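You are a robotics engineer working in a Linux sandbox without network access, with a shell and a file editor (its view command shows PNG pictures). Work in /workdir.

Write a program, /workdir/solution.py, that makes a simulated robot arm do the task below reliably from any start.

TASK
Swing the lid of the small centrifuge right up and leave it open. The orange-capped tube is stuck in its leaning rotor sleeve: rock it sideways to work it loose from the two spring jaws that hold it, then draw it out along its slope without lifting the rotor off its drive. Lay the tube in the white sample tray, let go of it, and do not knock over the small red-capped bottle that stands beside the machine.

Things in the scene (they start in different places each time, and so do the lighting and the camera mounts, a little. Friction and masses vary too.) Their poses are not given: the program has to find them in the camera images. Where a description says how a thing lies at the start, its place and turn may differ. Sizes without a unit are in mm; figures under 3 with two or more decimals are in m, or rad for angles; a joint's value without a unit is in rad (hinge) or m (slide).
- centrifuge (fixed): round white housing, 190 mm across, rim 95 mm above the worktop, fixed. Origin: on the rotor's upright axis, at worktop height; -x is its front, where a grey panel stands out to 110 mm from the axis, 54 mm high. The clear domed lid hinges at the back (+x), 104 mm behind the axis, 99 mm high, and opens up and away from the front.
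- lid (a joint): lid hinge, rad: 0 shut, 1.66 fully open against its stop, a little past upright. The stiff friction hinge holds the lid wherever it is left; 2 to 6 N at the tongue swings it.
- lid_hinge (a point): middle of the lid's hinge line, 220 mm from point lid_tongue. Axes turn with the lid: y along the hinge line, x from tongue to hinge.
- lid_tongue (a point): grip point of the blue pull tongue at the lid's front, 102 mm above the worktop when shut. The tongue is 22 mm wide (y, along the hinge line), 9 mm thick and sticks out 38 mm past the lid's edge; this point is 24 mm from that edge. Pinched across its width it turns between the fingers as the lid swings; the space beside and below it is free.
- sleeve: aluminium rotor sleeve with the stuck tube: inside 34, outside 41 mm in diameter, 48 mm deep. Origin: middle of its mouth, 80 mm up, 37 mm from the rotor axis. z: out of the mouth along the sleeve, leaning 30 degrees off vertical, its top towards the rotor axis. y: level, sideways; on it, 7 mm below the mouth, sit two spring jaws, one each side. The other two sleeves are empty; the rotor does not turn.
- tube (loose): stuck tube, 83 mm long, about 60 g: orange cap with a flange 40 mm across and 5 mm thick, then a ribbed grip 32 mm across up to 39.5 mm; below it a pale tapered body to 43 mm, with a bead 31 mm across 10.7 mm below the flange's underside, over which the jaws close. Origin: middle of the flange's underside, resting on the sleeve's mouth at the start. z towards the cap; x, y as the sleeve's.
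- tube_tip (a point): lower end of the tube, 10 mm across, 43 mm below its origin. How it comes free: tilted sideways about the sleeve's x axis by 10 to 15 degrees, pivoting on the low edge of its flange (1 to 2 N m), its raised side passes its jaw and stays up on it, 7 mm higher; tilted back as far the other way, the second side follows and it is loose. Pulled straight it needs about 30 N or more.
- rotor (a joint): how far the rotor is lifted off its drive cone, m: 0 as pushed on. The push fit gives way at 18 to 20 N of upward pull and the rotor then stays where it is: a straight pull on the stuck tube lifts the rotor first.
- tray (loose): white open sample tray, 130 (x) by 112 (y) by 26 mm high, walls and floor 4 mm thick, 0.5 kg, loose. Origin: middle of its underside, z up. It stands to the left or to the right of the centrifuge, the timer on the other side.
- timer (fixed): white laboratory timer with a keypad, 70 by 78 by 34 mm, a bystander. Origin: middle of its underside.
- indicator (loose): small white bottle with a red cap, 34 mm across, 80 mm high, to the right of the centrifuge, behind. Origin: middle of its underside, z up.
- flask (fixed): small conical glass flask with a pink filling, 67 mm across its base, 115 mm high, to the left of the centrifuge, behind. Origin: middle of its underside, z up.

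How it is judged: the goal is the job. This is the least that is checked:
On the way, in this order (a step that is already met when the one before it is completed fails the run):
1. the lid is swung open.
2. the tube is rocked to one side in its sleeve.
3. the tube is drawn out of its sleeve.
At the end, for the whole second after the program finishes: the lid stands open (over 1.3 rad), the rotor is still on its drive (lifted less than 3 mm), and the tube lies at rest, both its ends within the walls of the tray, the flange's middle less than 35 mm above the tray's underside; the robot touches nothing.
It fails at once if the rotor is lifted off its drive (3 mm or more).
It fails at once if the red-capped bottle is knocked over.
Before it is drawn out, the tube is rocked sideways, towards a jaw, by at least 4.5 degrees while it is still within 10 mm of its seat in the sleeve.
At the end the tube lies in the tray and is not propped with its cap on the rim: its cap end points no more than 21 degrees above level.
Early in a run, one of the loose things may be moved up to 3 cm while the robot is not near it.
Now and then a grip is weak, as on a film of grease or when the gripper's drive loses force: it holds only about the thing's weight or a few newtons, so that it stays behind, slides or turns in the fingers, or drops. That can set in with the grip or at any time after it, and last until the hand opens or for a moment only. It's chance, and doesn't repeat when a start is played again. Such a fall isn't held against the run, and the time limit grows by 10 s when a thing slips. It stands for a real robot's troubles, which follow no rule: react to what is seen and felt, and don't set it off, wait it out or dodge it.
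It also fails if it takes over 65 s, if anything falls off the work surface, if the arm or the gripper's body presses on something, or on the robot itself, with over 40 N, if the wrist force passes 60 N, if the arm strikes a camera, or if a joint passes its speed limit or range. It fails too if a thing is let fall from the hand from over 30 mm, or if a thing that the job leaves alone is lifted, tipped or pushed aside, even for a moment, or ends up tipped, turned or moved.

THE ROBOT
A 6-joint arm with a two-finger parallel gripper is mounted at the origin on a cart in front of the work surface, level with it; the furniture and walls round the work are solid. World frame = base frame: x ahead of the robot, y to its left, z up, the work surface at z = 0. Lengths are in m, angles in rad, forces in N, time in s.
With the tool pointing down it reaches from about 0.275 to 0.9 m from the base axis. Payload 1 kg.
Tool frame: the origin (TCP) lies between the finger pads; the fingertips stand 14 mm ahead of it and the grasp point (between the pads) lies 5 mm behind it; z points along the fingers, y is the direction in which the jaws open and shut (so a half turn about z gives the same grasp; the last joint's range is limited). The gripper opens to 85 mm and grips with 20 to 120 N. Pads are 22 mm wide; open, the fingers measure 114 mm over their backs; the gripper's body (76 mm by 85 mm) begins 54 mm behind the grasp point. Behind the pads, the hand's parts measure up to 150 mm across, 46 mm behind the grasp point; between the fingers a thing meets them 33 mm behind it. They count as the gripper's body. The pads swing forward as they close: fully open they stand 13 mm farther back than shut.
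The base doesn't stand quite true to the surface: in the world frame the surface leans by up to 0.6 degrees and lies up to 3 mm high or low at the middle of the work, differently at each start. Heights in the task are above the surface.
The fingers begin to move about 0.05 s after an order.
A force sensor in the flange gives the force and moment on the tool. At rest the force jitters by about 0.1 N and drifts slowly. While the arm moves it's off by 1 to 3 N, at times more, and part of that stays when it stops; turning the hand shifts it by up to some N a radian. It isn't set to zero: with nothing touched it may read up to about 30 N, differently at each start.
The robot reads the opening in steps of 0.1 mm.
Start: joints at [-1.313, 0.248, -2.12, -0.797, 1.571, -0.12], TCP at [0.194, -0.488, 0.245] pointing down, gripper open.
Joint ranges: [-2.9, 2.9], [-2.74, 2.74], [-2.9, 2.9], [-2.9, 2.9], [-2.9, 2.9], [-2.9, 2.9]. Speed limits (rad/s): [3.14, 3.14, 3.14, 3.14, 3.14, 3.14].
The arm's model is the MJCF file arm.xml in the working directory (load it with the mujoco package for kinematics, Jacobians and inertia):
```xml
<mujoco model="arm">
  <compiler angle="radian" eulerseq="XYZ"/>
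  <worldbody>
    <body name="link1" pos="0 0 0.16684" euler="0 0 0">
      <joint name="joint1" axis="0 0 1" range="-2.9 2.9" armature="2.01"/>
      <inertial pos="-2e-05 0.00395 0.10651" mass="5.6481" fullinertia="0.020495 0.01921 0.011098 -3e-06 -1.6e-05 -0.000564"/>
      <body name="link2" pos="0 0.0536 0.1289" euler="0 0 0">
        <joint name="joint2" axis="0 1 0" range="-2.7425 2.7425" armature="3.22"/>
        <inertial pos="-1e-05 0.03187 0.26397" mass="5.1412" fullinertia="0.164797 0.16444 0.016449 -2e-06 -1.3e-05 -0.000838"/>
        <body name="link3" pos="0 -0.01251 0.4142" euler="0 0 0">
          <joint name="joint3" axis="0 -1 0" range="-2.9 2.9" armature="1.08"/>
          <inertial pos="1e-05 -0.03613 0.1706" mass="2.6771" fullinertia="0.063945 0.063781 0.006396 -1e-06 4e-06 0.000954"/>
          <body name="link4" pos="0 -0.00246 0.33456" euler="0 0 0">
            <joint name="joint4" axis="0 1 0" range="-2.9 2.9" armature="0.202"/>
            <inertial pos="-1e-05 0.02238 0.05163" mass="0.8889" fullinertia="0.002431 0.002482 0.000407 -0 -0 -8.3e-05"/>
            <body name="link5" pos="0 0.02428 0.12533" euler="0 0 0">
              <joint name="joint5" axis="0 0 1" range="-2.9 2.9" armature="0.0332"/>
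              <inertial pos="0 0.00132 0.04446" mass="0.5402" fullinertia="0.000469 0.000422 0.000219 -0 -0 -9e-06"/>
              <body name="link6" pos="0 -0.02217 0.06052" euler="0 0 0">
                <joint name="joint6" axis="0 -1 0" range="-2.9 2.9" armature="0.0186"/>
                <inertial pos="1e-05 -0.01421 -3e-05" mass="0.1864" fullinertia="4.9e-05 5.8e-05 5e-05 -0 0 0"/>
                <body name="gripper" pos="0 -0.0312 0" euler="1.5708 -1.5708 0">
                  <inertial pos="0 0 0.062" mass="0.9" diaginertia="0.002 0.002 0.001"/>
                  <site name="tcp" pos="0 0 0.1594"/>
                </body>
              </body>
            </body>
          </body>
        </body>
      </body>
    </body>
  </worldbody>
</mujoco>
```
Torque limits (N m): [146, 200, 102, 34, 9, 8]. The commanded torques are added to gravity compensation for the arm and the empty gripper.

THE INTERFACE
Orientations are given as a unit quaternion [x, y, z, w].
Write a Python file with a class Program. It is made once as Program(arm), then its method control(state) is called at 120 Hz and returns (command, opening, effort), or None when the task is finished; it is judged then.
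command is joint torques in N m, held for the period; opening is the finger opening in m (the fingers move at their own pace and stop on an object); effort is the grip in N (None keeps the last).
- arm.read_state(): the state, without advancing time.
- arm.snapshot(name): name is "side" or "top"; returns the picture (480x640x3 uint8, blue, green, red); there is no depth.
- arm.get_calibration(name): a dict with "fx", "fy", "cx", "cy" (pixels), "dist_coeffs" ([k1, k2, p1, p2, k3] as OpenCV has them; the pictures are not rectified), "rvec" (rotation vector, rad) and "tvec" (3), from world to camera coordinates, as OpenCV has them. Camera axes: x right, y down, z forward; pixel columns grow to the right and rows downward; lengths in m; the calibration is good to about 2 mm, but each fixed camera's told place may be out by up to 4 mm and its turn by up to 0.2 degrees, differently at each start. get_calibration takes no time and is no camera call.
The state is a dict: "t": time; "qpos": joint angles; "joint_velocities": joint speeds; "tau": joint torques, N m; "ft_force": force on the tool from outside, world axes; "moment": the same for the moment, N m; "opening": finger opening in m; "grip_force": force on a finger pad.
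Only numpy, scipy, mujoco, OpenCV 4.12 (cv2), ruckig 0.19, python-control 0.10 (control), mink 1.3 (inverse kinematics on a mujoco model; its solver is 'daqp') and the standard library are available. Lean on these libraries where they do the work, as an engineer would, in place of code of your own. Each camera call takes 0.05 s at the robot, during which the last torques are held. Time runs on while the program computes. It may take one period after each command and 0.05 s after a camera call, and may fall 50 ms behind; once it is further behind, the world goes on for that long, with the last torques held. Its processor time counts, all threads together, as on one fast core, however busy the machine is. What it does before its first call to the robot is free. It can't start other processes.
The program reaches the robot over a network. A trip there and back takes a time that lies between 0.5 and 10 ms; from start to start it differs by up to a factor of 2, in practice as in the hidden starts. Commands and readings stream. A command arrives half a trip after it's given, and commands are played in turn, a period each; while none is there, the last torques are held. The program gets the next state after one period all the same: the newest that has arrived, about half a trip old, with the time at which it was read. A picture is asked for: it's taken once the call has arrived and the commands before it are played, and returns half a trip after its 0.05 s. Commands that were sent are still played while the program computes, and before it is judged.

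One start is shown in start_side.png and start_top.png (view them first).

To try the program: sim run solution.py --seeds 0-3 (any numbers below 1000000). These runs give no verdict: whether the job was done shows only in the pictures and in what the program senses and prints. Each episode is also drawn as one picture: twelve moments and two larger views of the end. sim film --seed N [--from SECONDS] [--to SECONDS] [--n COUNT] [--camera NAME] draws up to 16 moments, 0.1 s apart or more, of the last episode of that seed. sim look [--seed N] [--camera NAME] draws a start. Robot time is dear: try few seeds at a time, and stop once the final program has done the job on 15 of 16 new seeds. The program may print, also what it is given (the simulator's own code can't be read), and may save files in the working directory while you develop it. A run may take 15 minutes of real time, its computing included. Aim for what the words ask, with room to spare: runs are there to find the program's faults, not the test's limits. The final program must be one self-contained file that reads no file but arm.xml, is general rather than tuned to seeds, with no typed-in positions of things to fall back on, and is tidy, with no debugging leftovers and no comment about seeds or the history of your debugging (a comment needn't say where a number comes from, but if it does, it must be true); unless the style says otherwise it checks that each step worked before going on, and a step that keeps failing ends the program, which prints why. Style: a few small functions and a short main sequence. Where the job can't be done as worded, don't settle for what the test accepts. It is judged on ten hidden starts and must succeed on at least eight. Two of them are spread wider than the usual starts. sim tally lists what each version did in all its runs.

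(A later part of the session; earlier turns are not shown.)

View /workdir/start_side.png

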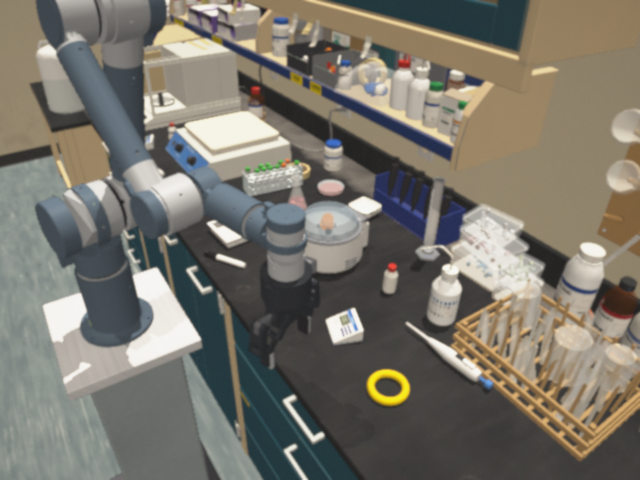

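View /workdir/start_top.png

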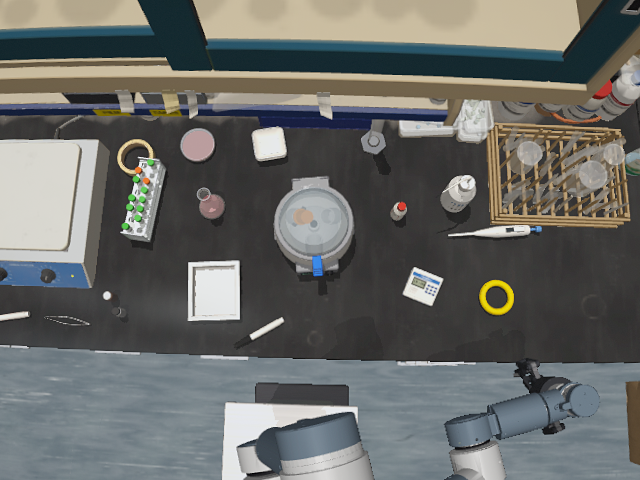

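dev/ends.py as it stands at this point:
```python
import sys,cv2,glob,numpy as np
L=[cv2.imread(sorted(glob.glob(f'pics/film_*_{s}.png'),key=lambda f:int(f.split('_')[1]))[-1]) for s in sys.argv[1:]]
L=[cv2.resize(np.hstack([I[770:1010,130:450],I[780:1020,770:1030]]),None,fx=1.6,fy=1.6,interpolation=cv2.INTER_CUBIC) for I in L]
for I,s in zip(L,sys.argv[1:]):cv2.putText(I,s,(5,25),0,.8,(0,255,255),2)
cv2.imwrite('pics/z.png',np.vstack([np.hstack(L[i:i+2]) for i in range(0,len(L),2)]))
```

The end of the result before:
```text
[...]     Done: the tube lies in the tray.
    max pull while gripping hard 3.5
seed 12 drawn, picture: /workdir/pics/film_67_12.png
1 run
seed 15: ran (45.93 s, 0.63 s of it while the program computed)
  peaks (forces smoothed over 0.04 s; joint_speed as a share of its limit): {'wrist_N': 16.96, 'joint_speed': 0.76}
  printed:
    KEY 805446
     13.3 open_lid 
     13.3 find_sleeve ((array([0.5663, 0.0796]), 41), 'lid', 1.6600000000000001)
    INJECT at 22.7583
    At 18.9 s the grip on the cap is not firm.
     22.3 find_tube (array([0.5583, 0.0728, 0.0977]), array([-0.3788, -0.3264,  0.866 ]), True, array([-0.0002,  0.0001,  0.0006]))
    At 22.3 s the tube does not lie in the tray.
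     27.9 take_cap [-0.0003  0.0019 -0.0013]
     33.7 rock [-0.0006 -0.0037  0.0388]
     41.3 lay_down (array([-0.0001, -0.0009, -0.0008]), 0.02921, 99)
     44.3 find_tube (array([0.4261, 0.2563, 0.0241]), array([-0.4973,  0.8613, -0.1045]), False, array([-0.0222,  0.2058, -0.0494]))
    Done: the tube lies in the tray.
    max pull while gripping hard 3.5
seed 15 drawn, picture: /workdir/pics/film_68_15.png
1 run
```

```bash
cd /workdir; python - <<'E'
import pickle,numpy as np
L,_=pickle.load(open('data/run805446.pkl','rb'));s=(L[:,0]>18.1)&(L[:,0]<19);print(np.round(L[s][::8][:,[0,22,23,24]],4))
E
sim run solution.py --seeds 300-307 | grep -v drawn; python dev/ends.py 300 301 302 303 304 305 306 307
```

View /workdir/pics/z.png

```text
[[1.81083e+01 3.78000e-02 0.00000e+00 3.51000e-02]
 [1.81750e+01 3.52000e-02 0.00000e+00 3.24000e-02]
 [1.82417e+01 3.25000e-02 6.66500e-01 2.98000e-02]
 [1.83083e+01 3.12000e-02 2.02441e+01 2.72000e-02]
 [1.83750e+01 3.12000e-02 2.02946e+01 2.52000e-02]
 [1.84417e+01 3.12000e-02 2.02990e+01 2.42000e-02]
 [1.85083e+01 3.12000e-02 2.03103e+01 2.40000e-02]
 [1.85750e+01 2.93000e-02 9.86478e+01 0.00000e+00]
 [1.86417e+01 2.93000e-02 9.90069e+01 0.00000e+00]
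 [1.87083e+01 2.93000e-02 9.89870e+01 0.00000e+00]
 [1.87750e+01 2.93000e-02 9.89420e+01 0.00000e+00]
 [1.88417e+01 2.93000e-02 9.88979e+01 0.00000e+00]
 [1.89083e+01 2.93000e-02 9.87769e+01 0.00000e+00]
 [1.89750e+01 3.15000e-02 1.32352e+01 5.00000e-02]]
seed 300: ran (59.13 s, 0.92 s of it while the program computed)
  peaks (forces smoothed over 0.04 s; joint_speed as a share of its limit): {'wrist_N': 14.92, 'joint_speed': 0.76}
  printed:
    At 19.7 s the grip gave way in rocking.
    At 23.3 s the tube does not lie in the tray.
    At 31.2 s the grip gave way in rocking.
    At 35.1 s the tube does not lie in the tray.
    Done: the tube lies in the tray.
seed 301: ran (37.38 s, 0.59 s of it while the program computed)
  peaks (forces smoothed over 0.04 s; joint_speed as a share of its limit): {'wrist_N': 20.34, 'joint_speed': 0.76}
  printed:
    Done: the tube lies in the tray.
seed 302: ran (37.28 s, 0.58 s of it while the program computed)
  peaks (forces smoothed over 0.04 s; joint_speed as a share of its limit): {'wrist_N': 16.37, 'joint_speed': 0.76}
  printed:
    Done: the tube lies in the tray.
seed 303: ran (37.6 s, 0.54 s of it while the program computed)
  peaks (forces smoothed over 0.04 s; joint_speed as a share of its limit): {'wrist_N': 16.21, 'joint_speed': 0.57}
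  printed:
    Done: the tube lies in the tray.
seed 304: ran (37.23 s, 0.49 s of it while the program computed)
  peaks (forces smoothed over 0.04 s; joint_speed as a share of its limit): {'wrist_N': 16.75, 'joint_speed': 0.76}
  printed:
    Done: the tube lies in the tray.
seed 305: ran (37.54 s, 0.61 s of it while the program computed)
  peaks (forces smoothed over 0.04 s; joint_speed as a share of its limit): {'wrist_N': 17.87, 'joint_speed': 0.76}
  printed:
    Done: the tube lies in the tray.
seed 306: ran (38.83 s, 0.55 s of it while the program computed)
  peaks (forces smoothed over 0.04 s; joint_speed as a share of its limit): {'wrist_N': 15.96, 'joint_speed': 0.76}
  printed:
    Done: the tube lies in the tray.
seed 307: ran (37.69 s, 0.43 s of it while the program computed)
  peaks (forces smoothed over 0.04 s; joint_speed as a share of its limit): {'wrist_N': 23.25, 'joint_speed': 0.57}
  printed:
    Done: the tube lies in the tray.
8 run
```

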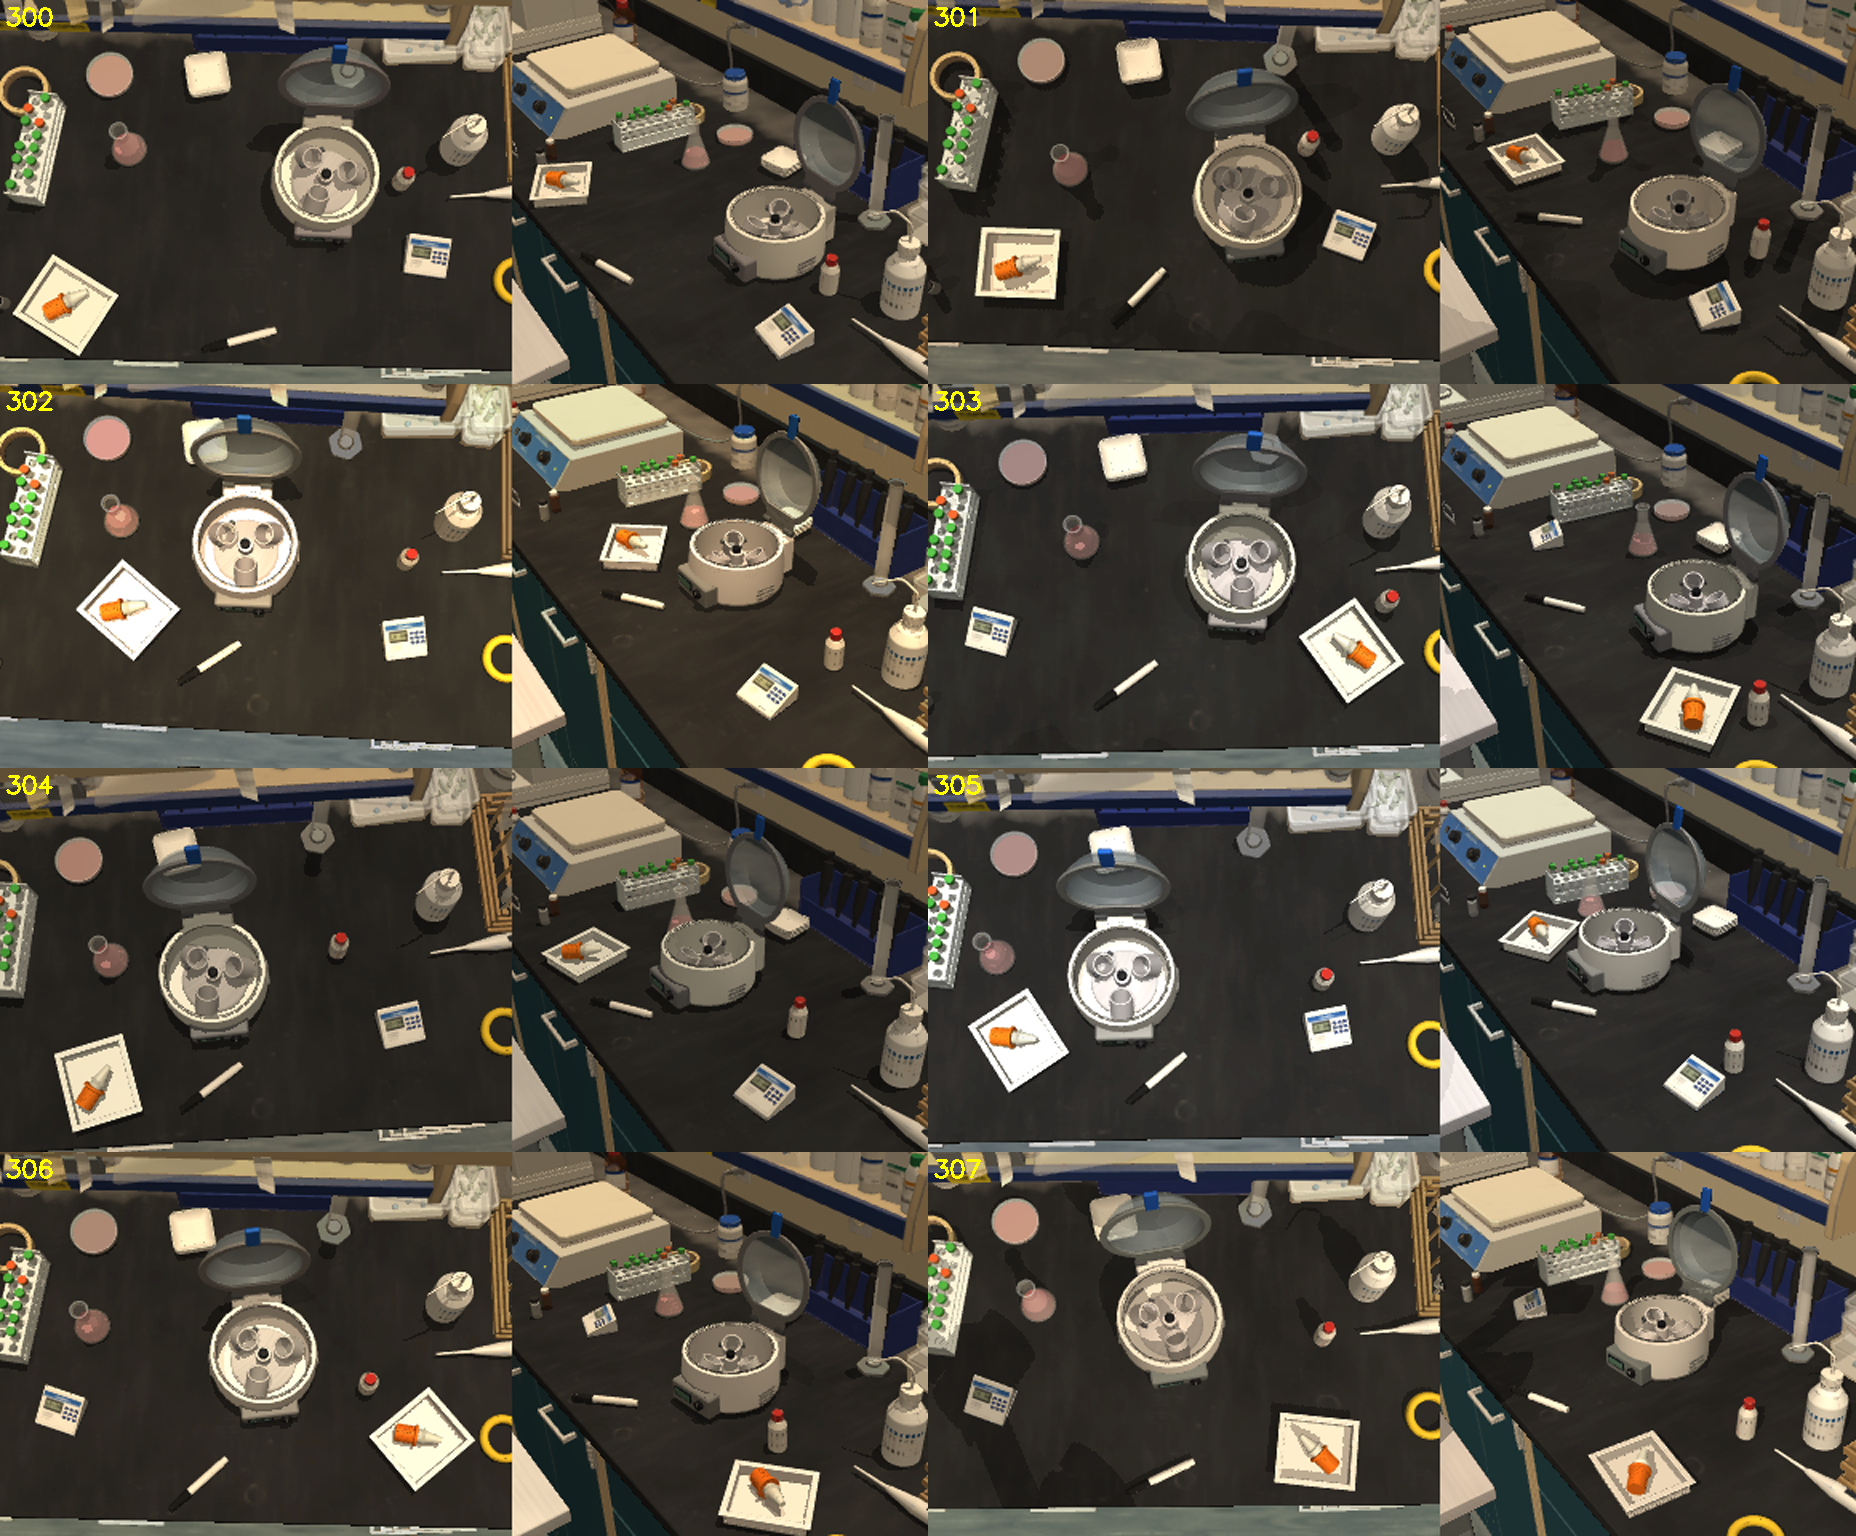

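```bash
cd /workdir; python - <<'E'
import pickle,numpy as np
np.set_printoptions(suppress=True)
for k in (805446,839765):
  L,_=pickle.load(open(f'data/run{k}.pkl','rb'));i=np.where((L[:,0]>18.5)&(L[:,24]==0.05))[0][0];print(np.round(L[i-9:i+2][:,[0,22,23,24]],4))
E
sim run solution.py --seeds 308-315 | grep -v drawn; python dev/ends.py 308 309 310 311 312 313 314 315; sim tally | tail -1
```

View /workdir/pics/z.png

```text
[[18.875   0.0293 98.8449  0.    ]
 [18.8833  0.0293 98.8126  0.    ]
 [18.8917  0.0293 98.7791  0.    ]
 [18.9     0.0293 98.7715  0.    ]
 [18.9083  0.0293 98.7769  0.    ]
 [18.9167  0.0293 98.7817  0.    ]
 [18.925   0.0297 77.8719  0.    ]
 [18.9333  0.0304 51.9079  0.    ]
 [18.9417  0.0307 40.843   0.    ]
 [18.95    0.031  31.2722  0.05  ]
 [18.9583  0.0312 22.4948  0.05  ]]
[[19.025   0.0318  5.332   0.    ]
 [19.0333  0.0318  5.3266  0.    ]
 [19.0417  0.0318  5.3171  0.    ]
 [19.05    0.0318  5.3058  0.    ]
 [19.0583  0.0318  5.3014  0.    ]
 [19.0667  0.0318  5.3011  0.    ]
 [19.075   0.0318  5.2994  0.    ]
 [19.0833  0.0318  5.2965  0.    ]
 [19.0917  0.0318  5.2946  0.    ]
 [19.1     0.0318  5.2993  0.05  ]
 [19.1083  0.0318  5.3049  0.05  ]]
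seed 308: ran (37.36 s, 0.47 s of it while the program computed)
  peaks (forces smoothed over 0.04 s; joint_speed as a share of its limit): {'wrist_N': 20.66, 'joint_speed': 0.57}
  printed:
    Done: the tube lies in the tray.
seed 309: ran (37.59 s, 0.55 s of it while the program computed)
  peaks (forces smoothed over 0.04 s; joint_speed as a share of its limit): {'wrist_N': 17.32, 'joint_speed': 0.57}
  printed:
    Done: the tube lies in the tray.
seed 310: ran (37.54 s, 0.59 s of it while the program computed)
  peaks (forces smoothed over 0.04 s; joint_speed as a share of its limit): {'wrist_N': 18.29, 'joint_speed': 0.57}
  printed:
    Done: the tube lies in the tray.
seed 311: ran (37.33 s, 0.46 s of it while the program computed)
  peaks (forces smoothed over 0.04 s; joint_speed as a share of its limit): {'wrist_N': 17.9, 'joint_speed': 0.57}
  printed:
    Done: the tube lies in the tray.
seed 312: ran (37.11 s, 0.28 s of it while the program computed)
  peaks (forces smoothed over 0.04 s; joint_speed as a share of its limit): {'wrist_N': 16.62, 'joint_speed': 0.76}
  printed:
    Done: the tube lies in the tray.
seed 313: ran (37.27 s, 0.49 s of it while the program computed)
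  peaks (forces smoothed over 0.04 s; joint_speed as a share of its limit): {'wrist_N': 16.03, 'joint_speed': 0.57}
  printed:
    Done: the tube lies in the tray.
seed 314: ran (37.53 s, 0.47 s of it while the program computed)
  peaks (forces smoothed over 0.04 s; joint_speed as a share of its limit): {'wrist_N': 17.8, 'joint_speed': 0.76}
  printed:
    Done: the tube lies in the tray.
seed 315: ran (37.42 s, 0.43 s of it while the program computed)
  peaks (forces smoothed over 0.04 s; joint_speed as a share of its limit): {'wrist_N': 13.46, 'joint_speed': 0.57}
  printed:
    Done: the tube lies in the tray.
8 run
version 16, solution.py as it stands: 16 runs, on seeds 300-315; peak wrist force 23 N, highest fall 0 mm
```

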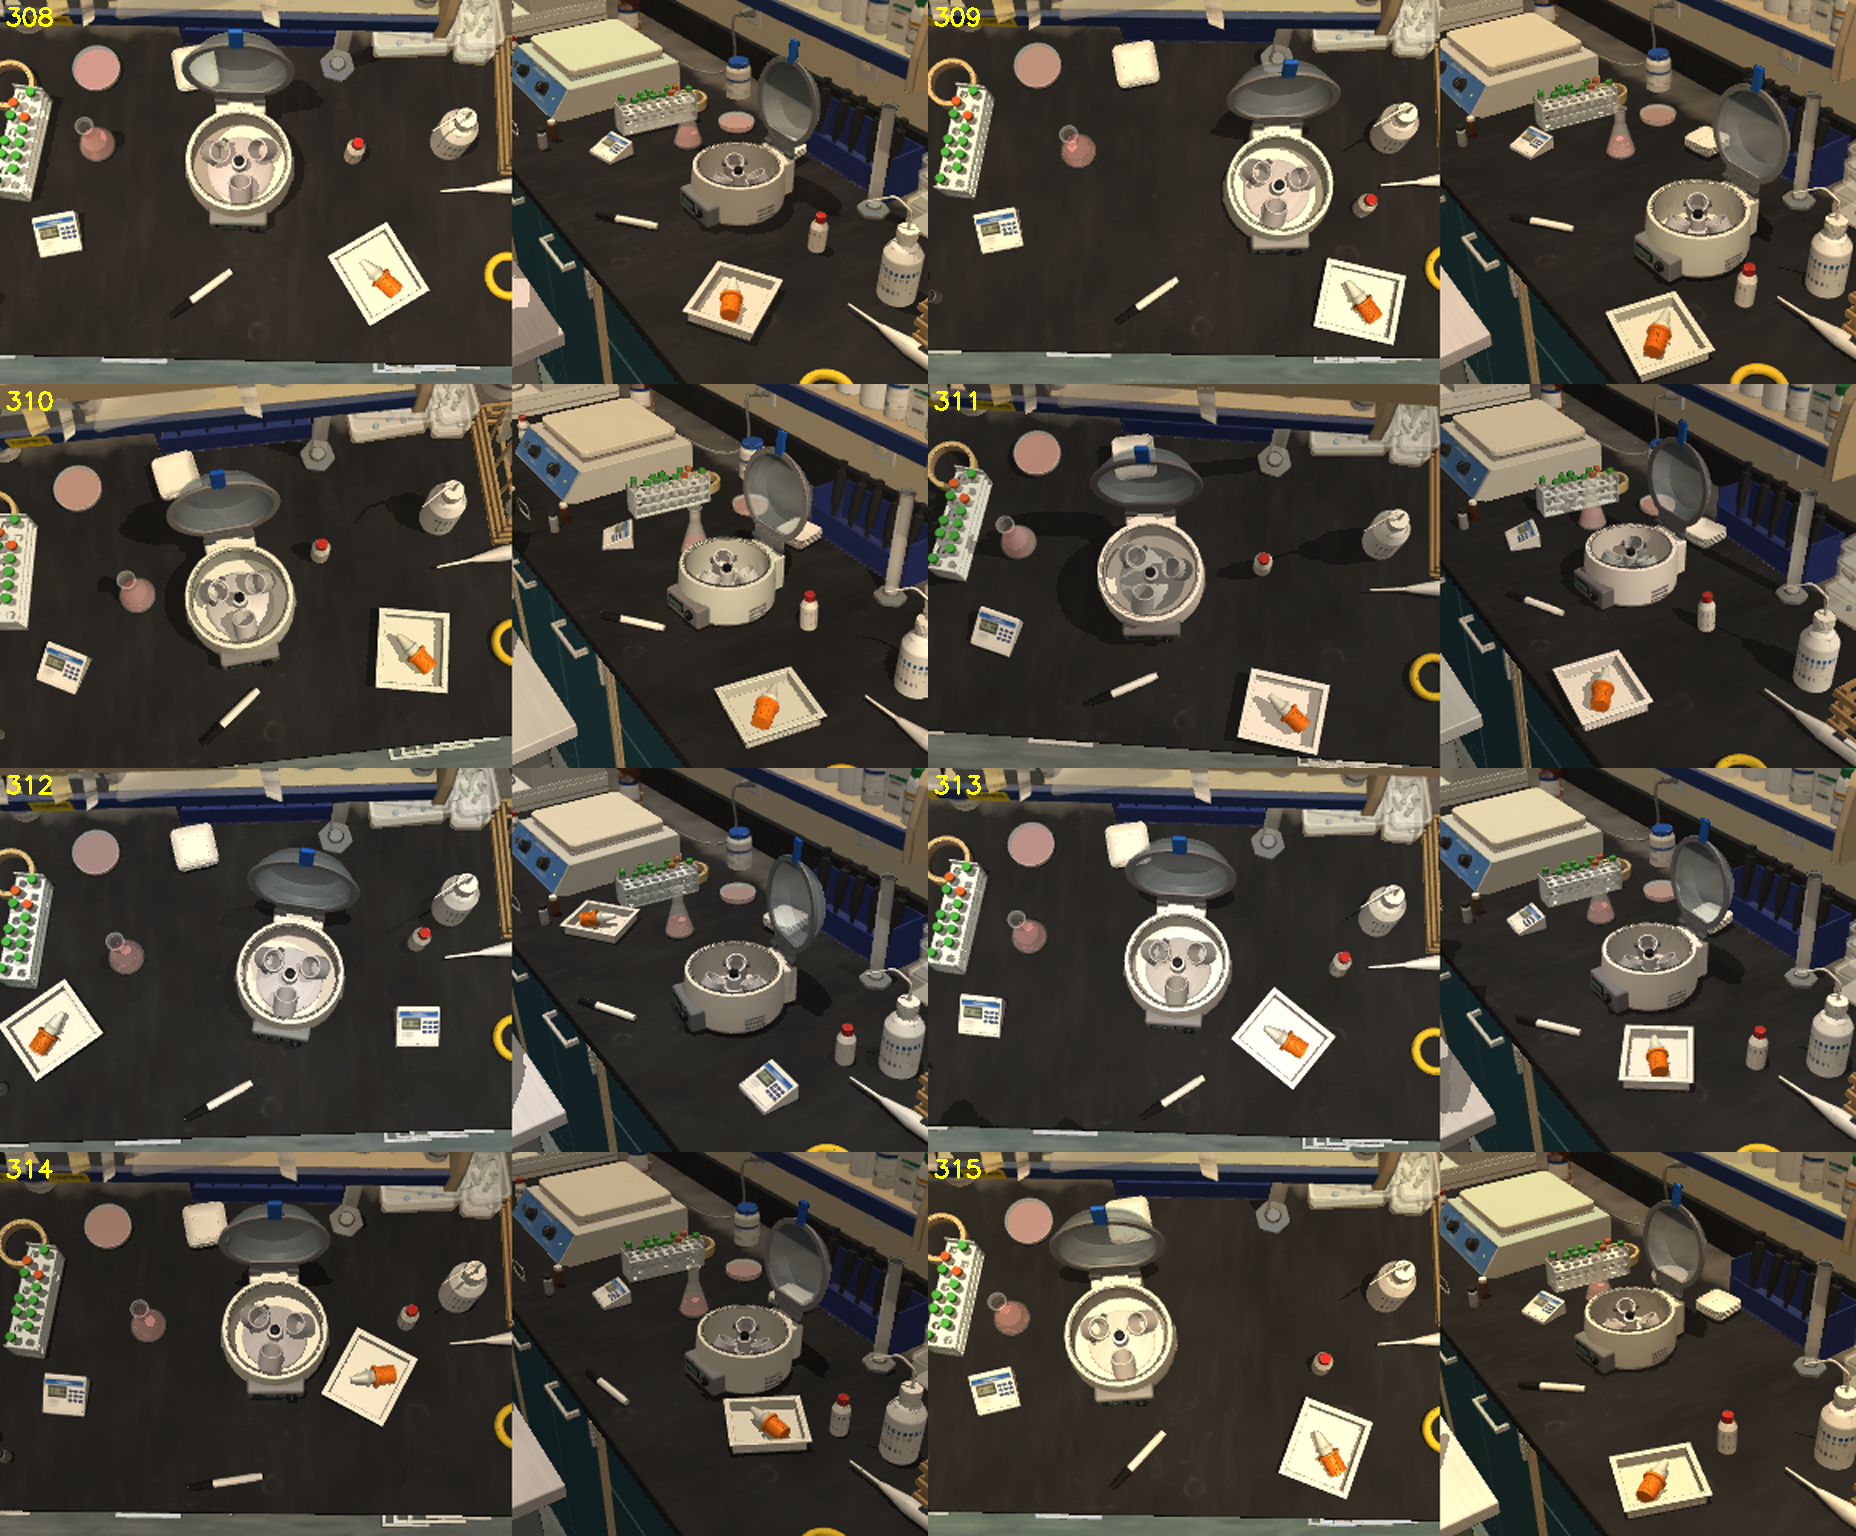

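```bash
cd /workdir; grep -n -i -E "debug|seed|print\(|open\(" solution.py; awk 'length>120' solution.py; wc -l solution.py; python - <<'E'
import ast,re
s=open('solution.py').read();t=ast.parse(s)
names={n.name for n in ast.walk(t) if isinstance(n,ast.FunctionDef)}|{x.id for n in t.body if isinstance(n,ast.Assign) for x in ast.walk(n.targets[0]) if isinstance(x,ast.Name)}
print('unused:',[n for n in names if len(re.findall(r'\b'+n+r'\b',s))<2])
E
```

```text
597:        print(f"The lid stayed at {angle:.2f} rad.")
761:        print(f"At {robot.state['t']:.1f} s {setback}.")
779:            print("Done: the tube lies in the tray.")
781:        print(f"At {robot.state['t']:.1f} s the tube does not lie in the tray.")
795:            print(f"Stopped at {state['t']:.1f} s: {failure}.")
796 solution.py
unused: []
```

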